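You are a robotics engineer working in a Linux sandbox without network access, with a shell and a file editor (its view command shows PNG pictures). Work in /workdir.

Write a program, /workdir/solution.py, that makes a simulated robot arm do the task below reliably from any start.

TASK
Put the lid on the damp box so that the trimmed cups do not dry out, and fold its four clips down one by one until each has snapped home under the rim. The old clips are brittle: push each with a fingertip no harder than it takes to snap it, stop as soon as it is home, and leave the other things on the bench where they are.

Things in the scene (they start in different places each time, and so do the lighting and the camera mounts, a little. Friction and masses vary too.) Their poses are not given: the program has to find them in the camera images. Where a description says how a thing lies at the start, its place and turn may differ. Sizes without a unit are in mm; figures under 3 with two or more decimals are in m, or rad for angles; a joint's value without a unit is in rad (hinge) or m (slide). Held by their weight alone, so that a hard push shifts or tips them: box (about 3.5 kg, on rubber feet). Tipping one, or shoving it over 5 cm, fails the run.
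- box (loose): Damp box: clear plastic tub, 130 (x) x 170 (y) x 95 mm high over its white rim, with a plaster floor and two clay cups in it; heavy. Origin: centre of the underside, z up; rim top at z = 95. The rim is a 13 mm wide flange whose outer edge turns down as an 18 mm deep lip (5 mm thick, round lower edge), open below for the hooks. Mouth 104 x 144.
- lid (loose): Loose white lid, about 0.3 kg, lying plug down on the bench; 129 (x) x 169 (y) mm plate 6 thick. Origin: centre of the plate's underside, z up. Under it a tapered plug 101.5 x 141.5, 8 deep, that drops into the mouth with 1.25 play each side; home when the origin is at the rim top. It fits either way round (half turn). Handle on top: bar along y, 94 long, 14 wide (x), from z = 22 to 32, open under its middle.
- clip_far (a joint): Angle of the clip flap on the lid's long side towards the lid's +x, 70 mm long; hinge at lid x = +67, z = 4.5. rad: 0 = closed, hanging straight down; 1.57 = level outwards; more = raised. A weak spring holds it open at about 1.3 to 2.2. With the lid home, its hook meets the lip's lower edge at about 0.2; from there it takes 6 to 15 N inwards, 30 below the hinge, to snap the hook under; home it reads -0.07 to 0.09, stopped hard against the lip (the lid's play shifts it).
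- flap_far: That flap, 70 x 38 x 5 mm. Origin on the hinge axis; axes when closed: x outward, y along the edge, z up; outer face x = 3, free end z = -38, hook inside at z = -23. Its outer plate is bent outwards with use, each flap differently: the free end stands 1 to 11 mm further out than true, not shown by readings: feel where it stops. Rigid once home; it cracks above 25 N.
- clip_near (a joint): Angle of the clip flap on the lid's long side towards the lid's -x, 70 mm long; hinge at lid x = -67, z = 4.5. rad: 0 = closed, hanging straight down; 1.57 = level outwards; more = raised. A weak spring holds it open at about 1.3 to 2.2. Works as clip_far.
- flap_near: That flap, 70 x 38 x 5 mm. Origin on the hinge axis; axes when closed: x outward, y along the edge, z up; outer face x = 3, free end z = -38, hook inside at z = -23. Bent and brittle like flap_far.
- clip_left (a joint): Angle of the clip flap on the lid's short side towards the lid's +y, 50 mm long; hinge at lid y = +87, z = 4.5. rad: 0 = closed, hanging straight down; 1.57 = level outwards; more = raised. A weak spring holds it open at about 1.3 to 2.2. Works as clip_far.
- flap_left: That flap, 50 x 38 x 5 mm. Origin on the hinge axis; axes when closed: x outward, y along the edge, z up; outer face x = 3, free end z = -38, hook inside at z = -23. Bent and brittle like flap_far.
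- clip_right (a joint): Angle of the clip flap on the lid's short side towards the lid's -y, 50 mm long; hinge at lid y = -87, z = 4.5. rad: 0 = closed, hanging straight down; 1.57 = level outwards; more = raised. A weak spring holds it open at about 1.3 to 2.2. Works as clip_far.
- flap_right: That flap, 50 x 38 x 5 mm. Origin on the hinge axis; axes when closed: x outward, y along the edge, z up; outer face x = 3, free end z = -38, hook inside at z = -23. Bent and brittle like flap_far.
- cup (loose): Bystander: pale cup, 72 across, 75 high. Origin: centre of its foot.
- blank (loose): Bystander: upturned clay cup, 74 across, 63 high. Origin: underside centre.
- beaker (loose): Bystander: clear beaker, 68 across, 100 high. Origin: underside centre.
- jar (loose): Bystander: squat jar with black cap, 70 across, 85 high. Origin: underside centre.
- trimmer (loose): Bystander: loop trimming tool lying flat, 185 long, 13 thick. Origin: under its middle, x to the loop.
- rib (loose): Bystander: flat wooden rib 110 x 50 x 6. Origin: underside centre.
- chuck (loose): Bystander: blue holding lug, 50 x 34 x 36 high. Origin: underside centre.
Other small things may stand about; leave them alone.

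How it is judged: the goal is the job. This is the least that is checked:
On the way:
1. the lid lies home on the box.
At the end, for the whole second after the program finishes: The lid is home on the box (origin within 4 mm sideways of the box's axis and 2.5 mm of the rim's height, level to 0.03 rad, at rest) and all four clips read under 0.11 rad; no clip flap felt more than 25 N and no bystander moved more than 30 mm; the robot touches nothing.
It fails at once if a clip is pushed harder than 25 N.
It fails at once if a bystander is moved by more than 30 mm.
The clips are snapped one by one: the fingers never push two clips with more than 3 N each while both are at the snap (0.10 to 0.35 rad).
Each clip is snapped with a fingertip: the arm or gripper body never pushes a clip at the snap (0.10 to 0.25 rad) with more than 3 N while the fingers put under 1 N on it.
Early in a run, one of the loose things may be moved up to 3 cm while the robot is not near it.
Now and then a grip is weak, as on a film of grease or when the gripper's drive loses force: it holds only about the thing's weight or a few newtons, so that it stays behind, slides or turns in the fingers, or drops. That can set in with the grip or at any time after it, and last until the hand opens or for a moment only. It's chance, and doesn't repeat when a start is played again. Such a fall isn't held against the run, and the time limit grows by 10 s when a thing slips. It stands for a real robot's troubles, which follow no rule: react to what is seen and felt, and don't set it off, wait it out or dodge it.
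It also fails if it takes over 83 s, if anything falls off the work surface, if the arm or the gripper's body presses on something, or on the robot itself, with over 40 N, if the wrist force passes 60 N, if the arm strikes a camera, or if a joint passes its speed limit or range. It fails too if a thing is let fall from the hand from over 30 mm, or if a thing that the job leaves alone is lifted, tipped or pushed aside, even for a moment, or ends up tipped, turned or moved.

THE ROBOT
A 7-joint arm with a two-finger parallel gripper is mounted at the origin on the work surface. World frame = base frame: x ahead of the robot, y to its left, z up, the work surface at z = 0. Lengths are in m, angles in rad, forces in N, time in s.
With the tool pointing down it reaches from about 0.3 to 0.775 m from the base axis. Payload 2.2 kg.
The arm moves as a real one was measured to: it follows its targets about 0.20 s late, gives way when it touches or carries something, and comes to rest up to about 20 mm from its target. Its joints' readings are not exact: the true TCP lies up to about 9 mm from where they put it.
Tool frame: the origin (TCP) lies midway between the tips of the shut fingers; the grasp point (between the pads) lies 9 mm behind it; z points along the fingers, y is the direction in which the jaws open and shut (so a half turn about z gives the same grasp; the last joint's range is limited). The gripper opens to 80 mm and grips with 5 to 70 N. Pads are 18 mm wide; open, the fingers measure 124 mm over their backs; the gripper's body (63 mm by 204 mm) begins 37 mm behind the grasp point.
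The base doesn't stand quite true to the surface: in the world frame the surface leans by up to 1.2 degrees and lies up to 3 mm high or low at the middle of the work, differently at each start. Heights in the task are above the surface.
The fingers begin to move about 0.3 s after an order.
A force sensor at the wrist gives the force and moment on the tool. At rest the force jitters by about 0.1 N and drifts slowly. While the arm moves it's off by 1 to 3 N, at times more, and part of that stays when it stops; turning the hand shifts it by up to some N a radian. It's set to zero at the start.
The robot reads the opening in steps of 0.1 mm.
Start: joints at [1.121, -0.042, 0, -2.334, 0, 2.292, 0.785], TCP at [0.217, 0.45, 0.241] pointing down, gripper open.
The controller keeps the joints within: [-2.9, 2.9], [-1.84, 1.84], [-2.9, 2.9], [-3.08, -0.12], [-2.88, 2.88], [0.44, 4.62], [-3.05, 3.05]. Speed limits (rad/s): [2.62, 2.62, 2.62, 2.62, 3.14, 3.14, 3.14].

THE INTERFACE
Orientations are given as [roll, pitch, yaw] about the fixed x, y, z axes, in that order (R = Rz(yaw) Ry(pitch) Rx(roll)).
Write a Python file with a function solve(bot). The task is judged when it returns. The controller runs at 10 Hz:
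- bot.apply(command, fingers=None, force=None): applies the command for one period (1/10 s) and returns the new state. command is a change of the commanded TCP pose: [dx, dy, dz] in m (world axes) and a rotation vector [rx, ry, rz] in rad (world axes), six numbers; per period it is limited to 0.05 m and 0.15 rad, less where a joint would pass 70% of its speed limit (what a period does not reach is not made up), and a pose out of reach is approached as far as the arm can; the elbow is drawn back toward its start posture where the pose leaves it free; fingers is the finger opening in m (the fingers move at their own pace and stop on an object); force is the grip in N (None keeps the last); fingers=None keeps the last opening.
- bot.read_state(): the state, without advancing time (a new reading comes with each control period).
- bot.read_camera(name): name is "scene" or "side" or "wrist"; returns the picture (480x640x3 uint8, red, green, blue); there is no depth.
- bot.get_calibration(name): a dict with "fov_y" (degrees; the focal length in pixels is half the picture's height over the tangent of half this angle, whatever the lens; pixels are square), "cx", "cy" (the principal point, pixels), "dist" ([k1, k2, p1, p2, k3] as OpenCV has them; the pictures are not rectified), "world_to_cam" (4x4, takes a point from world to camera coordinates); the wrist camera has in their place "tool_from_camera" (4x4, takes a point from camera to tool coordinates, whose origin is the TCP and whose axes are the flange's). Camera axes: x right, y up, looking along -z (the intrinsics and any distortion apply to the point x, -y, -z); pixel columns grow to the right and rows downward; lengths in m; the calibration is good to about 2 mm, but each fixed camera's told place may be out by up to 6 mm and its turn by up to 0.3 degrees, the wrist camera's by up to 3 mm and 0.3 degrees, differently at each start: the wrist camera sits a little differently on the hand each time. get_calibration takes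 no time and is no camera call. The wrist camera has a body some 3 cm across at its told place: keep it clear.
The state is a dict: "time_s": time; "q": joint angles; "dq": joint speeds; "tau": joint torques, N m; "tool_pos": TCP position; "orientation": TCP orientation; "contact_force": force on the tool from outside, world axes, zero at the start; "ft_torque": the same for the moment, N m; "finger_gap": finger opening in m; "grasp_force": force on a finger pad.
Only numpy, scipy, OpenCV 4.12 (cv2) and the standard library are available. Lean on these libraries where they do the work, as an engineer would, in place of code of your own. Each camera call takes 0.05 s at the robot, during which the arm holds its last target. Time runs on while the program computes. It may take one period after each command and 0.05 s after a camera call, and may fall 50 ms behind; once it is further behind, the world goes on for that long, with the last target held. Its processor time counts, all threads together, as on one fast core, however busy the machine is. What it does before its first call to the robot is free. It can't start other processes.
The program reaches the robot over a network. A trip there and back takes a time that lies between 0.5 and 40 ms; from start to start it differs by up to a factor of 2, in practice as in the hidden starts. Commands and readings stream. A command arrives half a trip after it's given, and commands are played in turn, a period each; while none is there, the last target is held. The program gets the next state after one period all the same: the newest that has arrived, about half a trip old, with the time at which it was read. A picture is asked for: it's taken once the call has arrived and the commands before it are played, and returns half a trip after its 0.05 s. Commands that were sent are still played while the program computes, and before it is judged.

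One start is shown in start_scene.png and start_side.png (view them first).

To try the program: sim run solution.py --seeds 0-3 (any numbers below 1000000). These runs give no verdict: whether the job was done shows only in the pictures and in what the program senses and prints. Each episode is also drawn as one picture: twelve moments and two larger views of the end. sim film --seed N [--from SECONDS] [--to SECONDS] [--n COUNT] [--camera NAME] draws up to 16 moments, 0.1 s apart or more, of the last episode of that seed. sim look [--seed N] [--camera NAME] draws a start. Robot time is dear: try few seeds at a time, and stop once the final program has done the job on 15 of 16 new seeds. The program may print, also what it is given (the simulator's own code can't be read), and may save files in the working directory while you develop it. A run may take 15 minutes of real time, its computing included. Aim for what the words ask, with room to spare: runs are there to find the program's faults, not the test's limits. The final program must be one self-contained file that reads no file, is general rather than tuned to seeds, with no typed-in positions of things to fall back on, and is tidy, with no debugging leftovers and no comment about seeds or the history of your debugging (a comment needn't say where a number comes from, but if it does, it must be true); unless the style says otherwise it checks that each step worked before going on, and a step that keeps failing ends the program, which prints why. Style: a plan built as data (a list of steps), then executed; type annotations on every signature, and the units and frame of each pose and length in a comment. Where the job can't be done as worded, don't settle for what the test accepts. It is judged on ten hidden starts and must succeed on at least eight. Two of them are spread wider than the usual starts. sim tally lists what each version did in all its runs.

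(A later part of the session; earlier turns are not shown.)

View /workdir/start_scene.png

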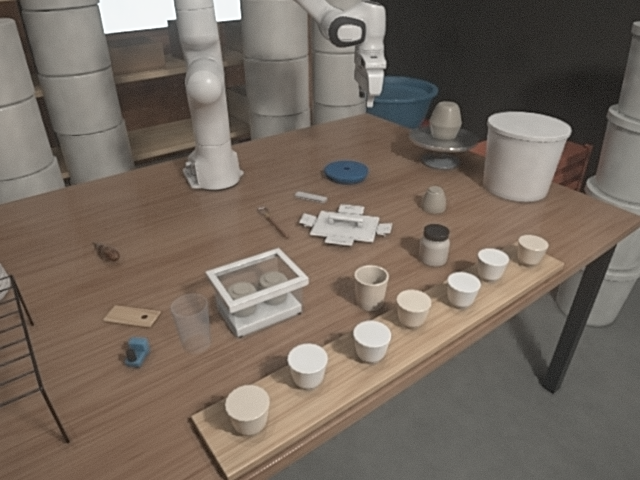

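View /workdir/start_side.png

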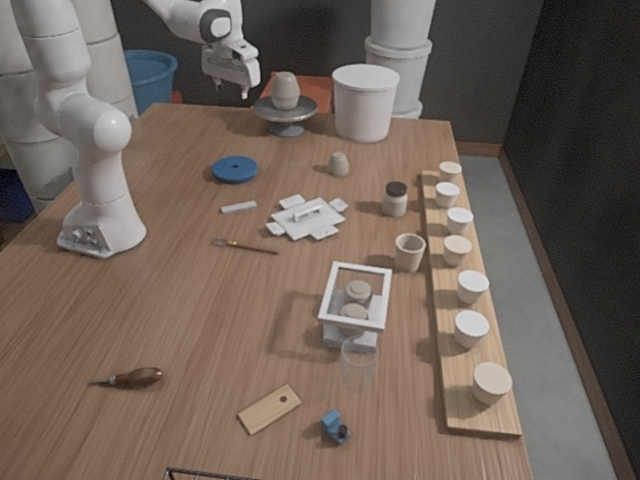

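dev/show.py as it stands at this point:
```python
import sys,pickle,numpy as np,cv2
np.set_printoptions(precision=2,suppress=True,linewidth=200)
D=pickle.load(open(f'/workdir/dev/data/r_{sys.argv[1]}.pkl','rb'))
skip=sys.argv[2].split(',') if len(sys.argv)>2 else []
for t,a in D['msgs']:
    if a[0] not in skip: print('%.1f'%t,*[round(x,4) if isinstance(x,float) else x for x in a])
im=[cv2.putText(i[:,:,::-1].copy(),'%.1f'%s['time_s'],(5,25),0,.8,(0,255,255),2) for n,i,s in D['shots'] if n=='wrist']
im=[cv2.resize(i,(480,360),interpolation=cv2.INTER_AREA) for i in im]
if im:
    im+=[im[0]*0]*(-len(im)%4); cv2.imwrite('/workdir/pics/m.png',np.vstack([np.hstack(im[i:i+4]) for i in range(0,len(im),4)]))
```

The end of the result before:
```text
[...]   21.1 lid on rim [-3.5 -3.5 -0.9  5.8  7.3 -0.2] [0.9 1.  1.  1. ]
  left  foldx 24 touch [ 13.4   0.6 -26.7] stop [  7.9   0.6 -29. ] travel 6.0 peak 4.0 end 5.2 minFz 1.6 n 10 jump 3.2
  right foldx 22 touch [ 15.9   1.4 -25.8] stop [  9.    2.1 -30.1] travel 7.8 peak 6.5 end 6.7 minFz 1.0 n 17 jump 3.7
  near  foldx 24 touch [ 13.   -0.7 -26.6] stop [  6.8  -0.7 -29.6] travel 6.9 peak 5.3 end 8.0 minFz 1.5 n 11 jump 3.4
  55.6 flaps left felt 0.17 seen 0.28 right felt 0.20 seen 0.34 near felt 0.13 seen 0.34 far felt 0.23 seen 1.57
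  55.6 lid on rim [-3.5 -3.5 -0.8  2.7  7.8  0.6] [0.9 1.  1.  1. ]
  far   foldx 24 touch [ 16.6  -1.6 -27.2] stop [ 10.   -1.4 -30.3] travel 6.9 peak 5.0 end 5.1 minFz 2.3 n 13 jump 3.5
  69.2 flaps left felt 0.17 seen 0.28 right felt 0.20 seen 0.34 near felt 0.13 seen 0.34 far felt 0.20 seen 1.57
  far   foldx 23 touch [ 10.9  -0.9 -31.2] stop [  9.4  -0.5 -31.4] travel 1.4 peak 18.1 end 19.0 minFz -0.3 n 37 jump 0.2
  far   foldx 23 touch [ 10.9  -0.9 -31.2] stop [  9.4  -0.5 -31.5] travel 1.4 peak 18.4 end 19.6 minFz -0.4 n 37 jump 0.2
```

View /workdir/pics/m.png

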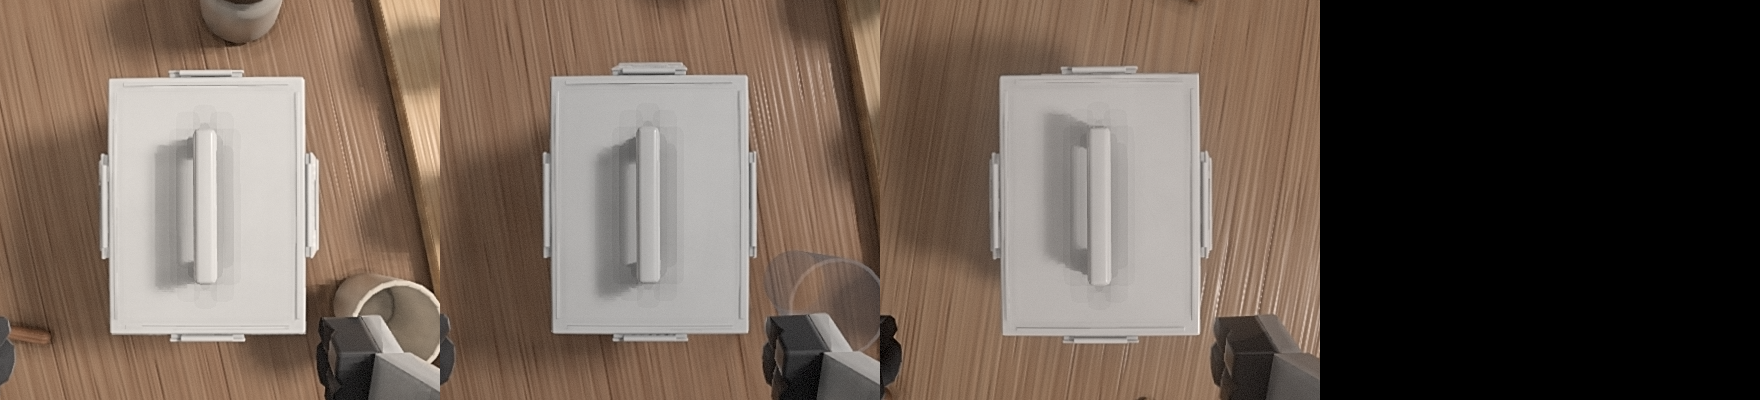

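```bash
cd /workdir; python3 dev/show.py 354686 fold,near,push | awk '$1>12 && $1<37'| cut -c1-130;  python3 dev/show.py 345085 fold,near,push | awk '$1>9 && $1<30'| cut -c1-150
```

```text
13.0 in hand [  -2.5    0.1   19.5 -180.     0.1   90.2] [-0.03 -0.06  0.03 -1.21 -1.7   0.09] [0.57 0.43 1.   0.  ] [-0.25 -0.17 
15.0 settle 12 [ 0.26 -0.13  2.85  0.94 -5.32  1.68]
15.1 seat 13.5 [-0.28  0.22 12.12 -0.38  5.45 -2.16] [-0.02 -0.01 -0.03] [-0.02 -0.03 -0.  ]
15.2 seat 12.0 [-0.3   0.25 12.08 -0.34  5.58 -2.23] [-0.17  0.08  0.1 ] [-0.02 -0.02 -0.01]
15.3 seat 10.5 [-0.32  0.15 12.   -0.92  5.71 -1.9 ] [-0.37  0.12 -0.1 ] [-0.01 -0.03 -0.  ]
15.4 seat 9.0 [-0.4   0.07 11.84 -1.56  5.96 -1.46] [-0.18  0.16  0.03] [-0.02 -0.03 -0.01]
15.5 seat 7.5 [-0.67  0.06 11.11 -1.64  6.88 -1.29] [-0.16  0.13  0.22] [-0.02 -0.02 -0.  ]
15.6 seat 6.0 [-1.03  0.17  9.22 -1.06  7.87 -1.49] [-0.09 -0.18  0.49] [-0.01 -0.04 -0.  ]
15.7 seat 4.5 [-1.61  0.2   6.17 -0.62  9.76 -1.61] [-0.29 -0.31  0.39] [-0.01 -0.04 -0.01]
15.8 seat 3.0 [-1.52  0.24  3.61 -0.47  9.26 -1.  ] [-0.28 -0.16  4.58] [0.06 0.33 0.03]
15.9 rub [-1.73 -0.11  3.54 -2.03  8.96 -0.55] [-1.65 -0.34  4.3 ] [0.04 0.52 0.01]
16.0 rub [-1.73 -0.1   3.5  -1.94  8.97 -0.48] [-1.42 -0.34  4.4 ] [0.04 0.54 0.01]
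16.1 rub [-1.71 -0.12  3.5  -2.21  8.88 -0.55] [-1.56 -0.79  4.58] [-0.05  0.55  0.02]
16.2 rub [-1.65  0.13  3.59 -2.97  8.44 -0.09] [-1.33 -1.82  4.08] [-0.2   0.49  0.04]
16.3 rub [-1.53  1.11  3.77 -3.7   6.94  1.67] [-0.41 -2.42  3.77] [-0.4   0.28  0.1 ]
16.4 rub [-1.45  2.47  3.93 -4.53  4.94  4.07] [-2.18 -4.54  4.78] [-0.87  0.64  0.05]
16.5 rub [-1.51  2.3   3.86 -5.68  4.24  4.07] [ 0.02 -2.67  4.68] [-0.41  0.26  0.04]
16.6 rub [-1.52  2.21  3.94 -3.7   0.87  2.54] [ 1.02 -0.61  4.88] [-0.05  0.03  0.05]
16.7 rub [-1.73  2.01  4.31 -0.9  -2.23  1.84] [1.13 1.15 4.08] [ 0.25 -0.13 -0.01]
16.8 rub [-1.82  1.23  4.3   1.23 -2.69  0.29] [0.43 2.34 4.03] [ 0.43  0.09 -0.1 ]
16.9 rub [-1.5  -0.21  4.24  2.77 -2.08 -1.32] [-0.9  4.   4.3] [ 0.89  0.33 -0.1 ]
17.0 rub [-1.51 -0.12  4.22  4.9  -1.51 -0.66] [-0.86  3.78  3.98] [ 0.76  0.35 -0.11]
17.1 rub [-1.35 -0.11  4.39  5.58 -1.71 -0.68] [-2.13  3.12  2.96] [ 0.66  0.59 -0.09]
17.2 rub [-0.27 -0.25  4.63  5.75 -3.2  -0.91] [-1.93  2.49  1.07] [ 0.61  0.37 -0.08]
17.3 rub [ 1.7   0.14  4.21  6.07 -3.99 -1.32] [-6.84  0.68  5.33] [ 0.13  1.37 -0.12]
17.4 rub [ 1.61  0.36  4.35  5.02 -2.67 -0.75] [-4.87 -1.82  3.76] [-0.37  0.97 -0.12]
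17.5 rub [ 1.67  1.46  4.45  4.57 -3.29  1.05] [-0.32 -1.28  1.19] [-0.29  0.01 -0.04]
17.6 rub [ 1.5   2.86  4.39  3.03 -3.83  3.71] [-0.49 -3.22  2.53] [-0.6  -0.05 -0.07]
17.7 rub [ 1.48  2.86  4.34  1.72 -4.07  4.2 ] [-0.27 -3.83  3.07] [-0.84 -0.06 -0.08]
17.8 rub [ 1.33  2.73  4.08  1.41 -4.16  4.16] [-0.09 -2.7   5.14] [-0.6  -0.11 -0.06]
17.9 rub [ 1.08  2.64  3.6   2.13 -6.95  4.1 ] [ 0.67 -1.07  4.76] [-0.3  -0.43 -0.04]
18.0 rub [  1.05   2.45   3.4    2.93 -10.39   3.91] [0.69 0.51 4.34] [ 0.06 -0.42 -0.01]
18.1 rub [  1.1    2.35   3.45   2.93 -10.68   3.79] [0.05 1.32 4.57] [ 0.24 -0.27  0.01]
18.2 rub [  1.11   2.33   3.44   2.91 -10.69   3.74] [-0.02  1.35  4.6 ] [ 0.24 -0.25  0.01]
21.0 lid on rim [  0.27  -0.81   1.41 -27.41 -41.04   0.27] [1. 1. 1. 1.]
22.4 look lid 0.8402 [0.69 1.   1.   1.  ] [657.5  30.2 103.3  -0.6  -2.5 -11.4]
24.3 settle 6 [ 0.43 -1.19 -0.03  0.78 -1.12  3.41]
25.1 grasp 0.0135 59.9905 [0.43 0.04 0.18]
26.5 in hand [  -0.3    0.1   18.5 -179.7    0.2   89.7] [-0.26  2.06 -0.81  2.86 -1.9   1.58] [0.6  0.33 1.   0.  ] [ 0.01 -0.34 
26.5 sight scene 0.5665 [1.   0.87 1.   0.52] [653.3  43.1  95.    0.    0.  -12.1]
26.5 sight side 0.5948 [0.65 0.83 0.86 0.65] [650.8  49.1  95.   -0.    0.  -12.3]
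26.5 follow [-0.15  0.13  0.    0.    0.   -1.93] [ -0.51  -0.11  -0.01  -0.    -0.   -12.95]
28.3 in hand [  -0.3    0.    18.4 -179.7    0.1   89.8] [-0.07 -0.03  0.16 -0.17  0.96 -0.25] [0.62 0.29 0.97 0.  ] [-0.06 -0.35 
30.2 settle 12 [ 0.49 -0.63  2.95  0.18 -3.29  1.08]
30.3 seat 13.5 [-0.48  0.63 12.07 -0.12  3.24 -1.12] [-0.24  0.14  0.1 ] [-0.02 -0.02 -0.01]
30.4 seat 12.0 [-0.47  0.63 12.09 -0.15  3.2  -1.06] [-0.23  0.12  0.25] [-0.02 -0.02 -0.01]
30.5 seat 10.5 [-0.47  0.64 12.1  -0.13  3.23 -1.08] [0.01 0.18 0.3 ] [-0.02 -0.03 -0.  ]
30.6 seat 9.0 [-0.49  0.63 12.08 -0.14  3.27 -1.1 ] [0.06 0.38 0.28] [-0.02 -0.03 -0.01]
30.7 seat 7.5 [-0.56  0.61 11.8  -0.16  3.68 -1.12] [0.01 0.19 0.4 ] [-0.02 -0.04 -0.01]
30.8 seat 6.0 [-0.98  0.61 10.4  -0.24  5.74 -1.09] [0.52 0.21 0.66] [-0.03 -0.02 -0.  ]
30.9 seat 4.5 [-1.39  0.62  7.74 -0.31  7.81 -1.01] [-0.14  0.36  0.25] [-0.02 -0.04 -0.01]
31.0 seat 3.0 [-1.22  0.42  5.24 -0.35  7.24 -1.31] [0.15 0.79 5.9 ] [ 0.2   0.36 -0.04]
31.1 rub [-2.75  0.9   5.26 -1.21  4.85 -1.37] [0.43 0.72 1.27] [-0.04 -0.11 -0.01]
31.2 rub [-2.45  0.89  4.28 -0.96  3.78 -1.49] [0.81 0.18 2.25] [-0.05 -0.11 -0.  ]
31.3 rub [-2.33  0.87  4.14 -0.87  3.38 -1.52] [0.   0.36 2.72] [-0.02  0.08  0.  ]
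31.4 rub [-2.37  0.89  4.11 -0.93  3.47 -1.5 ] [-0.04 -0.21  2.73] [-0.11  0.11  0.01]
31.5 rub [-2.41  1.15  4.13 -0.89  3.39 -1.08] [ 0.25 -1.98  2.83] [-0.42  0.03  0.04]
31.6 rub [-2.37  1.74  4.15 -0.65  2.47 -0.24] [ 0.54 -2.55  3.52] [-0.59 -0.04  0.07]
31.7 rub [-2.19  1.94  3.83 -0.05  0.13  0.04] [ 0.83 -2.53  6.57] [-0.58  0.11  0.07]
31.8 rub [-2.2   1.85  3.88  0.61 -2.51 -0.07] [ 1.64 -0.54  6.91] [-0.19 -0.01  0.06]
31.9 rub [-2.31  1.73  4.25  1.45 -5.93 -0.17] [2.48 1.18 5.58] [ 0.18 -0.21  0.02]
32.0 rub [-2.36  1.34  4.34  1.48 -7.   -0.64] [2.15 3.   4.82] [ 0.55 -0.12 -0.04]
32.1 rub [-2.24  0.96  4.35  1.83 -6.98 -1.27] [1.47 3.47 4.65] [ 0.65 -0.06 -0.08]
32.2 rub [-1.95 -0.19  4.35  2.5  -6.77 -2.64] [0.16 6.23 4.52] [ 1.25  0.29 -0.09]
32.3 rub [-1.9  -0.02  4.42  3.61 -6.69 -2.59] [-1.27  3.7   3.19] [ 0.69  0.55 -0.08]
32.4 rub [-1.57  0.08  4.44  3.72 -7.05 -2.53] [-2.15  2.29  2.79] [ 0.46  0.71 -0.06]
32.5 rub [ 0.14  0.4   4.24  4.08 -8.69 -2.75] [-0.13  0.3   0.43] [-0.07 -0.04 -0.01]
32.6 rub [ 1.32  0.97  2.59  3.84 -7.64 -2.37] [-2.14  0.5   1.31] [-0.03  0.41  0.04]
32.7 rub [ 0.82  2.37  0.42  3.23 -5.12 -0.13] [0.27 0.13 0.39] [-0.06 -0.04 -0.01]
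32.8 rub [ 0.36  2.89 -0.53  2.36 -3.88  1.  ] [-0.95 -5.27  2.58] [-1.27  0.18 -0.01]
32.9 rub [ 0.16  2.85 -0.72  2.26 -3.44  1.01] [ 0.83 -3.1   2.03] [-0.68 -0.17 -0.04]
33.0 rub [-0.55  2.88 -1.4   2.11 -2.8   1.31] [ 1.31 -2.54  4.47] [-0.56 -0.23 -0.06]
33.1 rub [-0.49  2.79 -1.42  2.82 -5.88  1.22] [ 2.57 -0.94  4.73] [-0.27 -0.47 -0.05]
33.2 rub [-0.53  2.69 -1.39  3.43 -8.28  1.13] [2.21 0.83 4.43] [ 0.09 -0.36 -0.05]
33.3 rub [-0.56  2.6  -1.42  3.35 -8.24  1.01] [1.95 1.71 4.49] [ 0.27 -0.28 -0.06]
33.4 rub [-0.55  2.63 -1.4   3.38 -8.27  1.02] [1.87 1.62 4.35] [ 0.27 -0.25 -0.05]
36.2 lid on rim [-1.61 -0.76 -1.15 -8.61  2.07 -2.63] [1. 1. 1. 1.]
36.2 clip left
10.3 in hand [ -1.5  -0.   18.2 179.9   0.2  89.9] [-1.18  0.   -0.71  3.18  5.08  1.08] [0.57 0.4  0.97 0.  ] [-0.42  0.74 -3.58] 0.0135 60.0002
10.3 sight scene 0.6386 [1.   1.   1.   0.99] [ 437.7 -209.2   95.    -0.     0.     9.2]
10.3 sight side 0.7318 [1.   1.   0.63 0.85] [ 442.5 -209.6   95.    -0.     0.     9.8]
10.3 follow [-0.04  0.05  0.    0.   -0.   -1.  ] [-0.03  0.06  0.    0.   -0.   -0.21]
13.1 in hand [  -2.1   -2.8   19.7 -179.9    0.2   90.2] [-2.69 -1.12 -1.36  3.56  0.43 -4.71] [0.57 0.05 0.94 0.  ] [-0.18  0.17 -3.39] 0.0134 59.997
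13.1 in hand [  -1.4   -0.2   24.9 -179.7   -0.1   90.1] [-0.44  0.03 -6.65  5.45  6.11 -3.79] [0.67 0.5  1.   0.  ] [-0.18  0.17 -3.39] 0.0134 59.997
15.0 settle 12 [-0.06 -1.28  3.45 -5.92 -5.88  1.74]
15.1 seat 13.5 [ 0.12  1.03 11.96  5.58  5.15 -1.01] [-0.12  0.27 -0.39] [-0.02 -0.   -0.  ]
15.2 seat 12.0 [ 0.16  1.01 12.06  6.16  4.64 -1.25] [-0.16  0.01 -0.44] [-0.03  0.   -0.01]
15.3 seat 10.5 [ 0.16  1.05 12.02  6.88  4.4  -1.44] [ 0.01 -0.07 -0.38] [-0.03  0.   -0.  ]
15.4 seat 9.0 [ 0.18  1.08 11.98  7.48  4.09 -1.54] [ 0.08  0.06 -0.33] [-0.02 -0.01 -0.  ]
15.5 seat 7.5 [-0.04  1.09 11.67  7.4   3.94 -0.93] [-0.04 -0.1  -0.23] [-0.03 -0.02 -0.01]
15.6 seat 6.0 [-0.87  1.33 10.3   7.46  5.26  0.23] [0.08 0.12 0.05] [-0.03 -0.02 -0.01]
15.7 seat 4.5 [-2.    1.64  7.6   8.1   7.91  0.88] [-0.31 -0.17 -0.36] [-0.03  0.   -0.01]
15.8 seat 3.0 [-1.74  1.94  5.33  7.8   7.26  1.88] [-0.73  0.67  2.64] [-0.05  0.26 -0.07]
15.9 seat 1.5 [-1.47  1.86  5.07  7.52  6.15  2.22] [-1.02  0.92  3.64] [ 0.02  0.46 -0.1 ]
16.0 rub [-1.07  1.9   5.17  7.89  3.08  2.01] [-1.25  1.09  3.65] [ 0.03  0.46 -0.1 ]
16.1 rub [-0.9   1.65  5.26  7.54  1.95  1.86] [-1.37  1.27  3.12] [ 0.04  0.48 -0.11]
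16.2 rub [-0.84  1.73  5.22  7.54  1.93  2.73] [-2.02  0.06  3.2 ] [-0.15  0.61 -0.12]
16.3 rub [-0.62  1.98  5.14  7.    2.16  5.04] [-2.11 -0.44  3.1 ] [-0.33  0.63 -0.04]
16.4 rub [0.34 2.2  4.77 4.61 0.58 8.27] [-0.54 -3.01  0.79] [-0.71  0.14 -0.02]
16.5 rub [ 0.5   2.2   3.36  2.13 -1.69  7.79] [ 0.52 -3.18  0.72] [-0.68 -0.15 -0.11]
16.6 rub [-0.48  2.31  2.01  0.52 -4.39  6.11] [ 1.44 -1.99  0.31] [-0.44 -0.31 -0.12]
16.7 rub [-0.77  2.14  1.22 -1.5  -8.25  5.25] [3.41 0.34 1.  ] [ 0.12 -0.74 -0.12]
16.8 rub [ -0.81   1.94   0.99  -2.05 -10.08   4.56] [3.62 2.52 1.72] [ 0.61 -0.82 -0.1 ]
16.9 rub [ -0.78   1.68   0.73  -1.95 -10.94   3.91] [3.97 3.33 1.96] [ 0.75 -0.84 -0.08]
17.0 rub [ -0.58   1.32   0.27  -1.93 -11.71   3.33] [2.41 3.82 2.96] [ 0.83 -0.41 -0.07]
17.1 rub [ -0.17   0.2   -0.2   -1.83 -11.75   1.93] [-2.21  6.09 10.85] [ 1.3   0.7  -0.04]
17.2 rub [  0.09  -0.37  -0.17  -1.47 -11.83   1.12] [-4.68  4.57  8.26] [ 0.93  1.27 -0.05]
17.3 rub [  0.18  -0.29  -0.11  -0.97 -11.51   1.2 ] [-5.66  2.15  6.87] [ 0.46  1.46 -0.05]
17.4 rub [  0.42  -0.18  -0.13  -0.77 -10.53   2.61] [-2.4 -0.3  2.9] [-0.12  0.7  -0.05]
17.5 rub [  2.46   0.12  -0.12  -1.82 -10.95   6.27] [-6.56 -2.06  7.58] [-0.5   1.78 -0.14]
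17.6 rub [ 2.44  0.12 -0.11 -3.29 -9.7   5.86] [-5.93 -1.87  6.24] [-0.45  1.46 -0.11]
17.7 rub [ 2.31  0.11 -0.18 -4.38 -8.7   5.44] [-4.51 -2.31  7.24] [-0.54  1.19 -0.11]
17.8 rub [ 2.21  0.15 -0.19 -4.76 -8.35  5.57] [-0.95 -2.66  4.9 ] [-0.63  0.41 -0.1 ]
17.9 rub [ 2.04  0.18 -0.19 -4.46 -8.4   5.31] [ 0.94 -1.36  4.  ] [-0.31 -0.02 -0.08]
18.0 rub [ 1.58  0.47 -0.13 -3.89 -8.42  5.03] [1.91 0.07 3.5 ] [-0.02 -0.23  0.02]
18.1 rub [ 1.   -0.01 -0.1  -3.57 -8.55  3.41] [0.8  1.42 2.87] [ 0.25 -0.07 -0.03]
18.2 rub [ 0.74 -0.35 -0.13 -3.16 -8.73  2.36] [1.17 2.31 3.06] [ 0.46 -0.07 -0.04]
18.3 rub [ 0.78 -0.3  -0.14 -2.85 -8.92  2.31] [0.48 1.02 3.21] [ 0.18  0.06 -0.04]
21.1 lid on rim [-3.52 -3.47 -0.89  5.81  7.3  -0.19] [0.93 1.   1.   1.  ]
21.1 clip left
23.9 settle 5 [-2.05 -0.5  -2.39 -4.89  4.57 -2.86]
25.2 settle 2 [ 0.71 -1.34 -2.38 -3.26 -1.49 -2.1 ]
29.2 clip right
```

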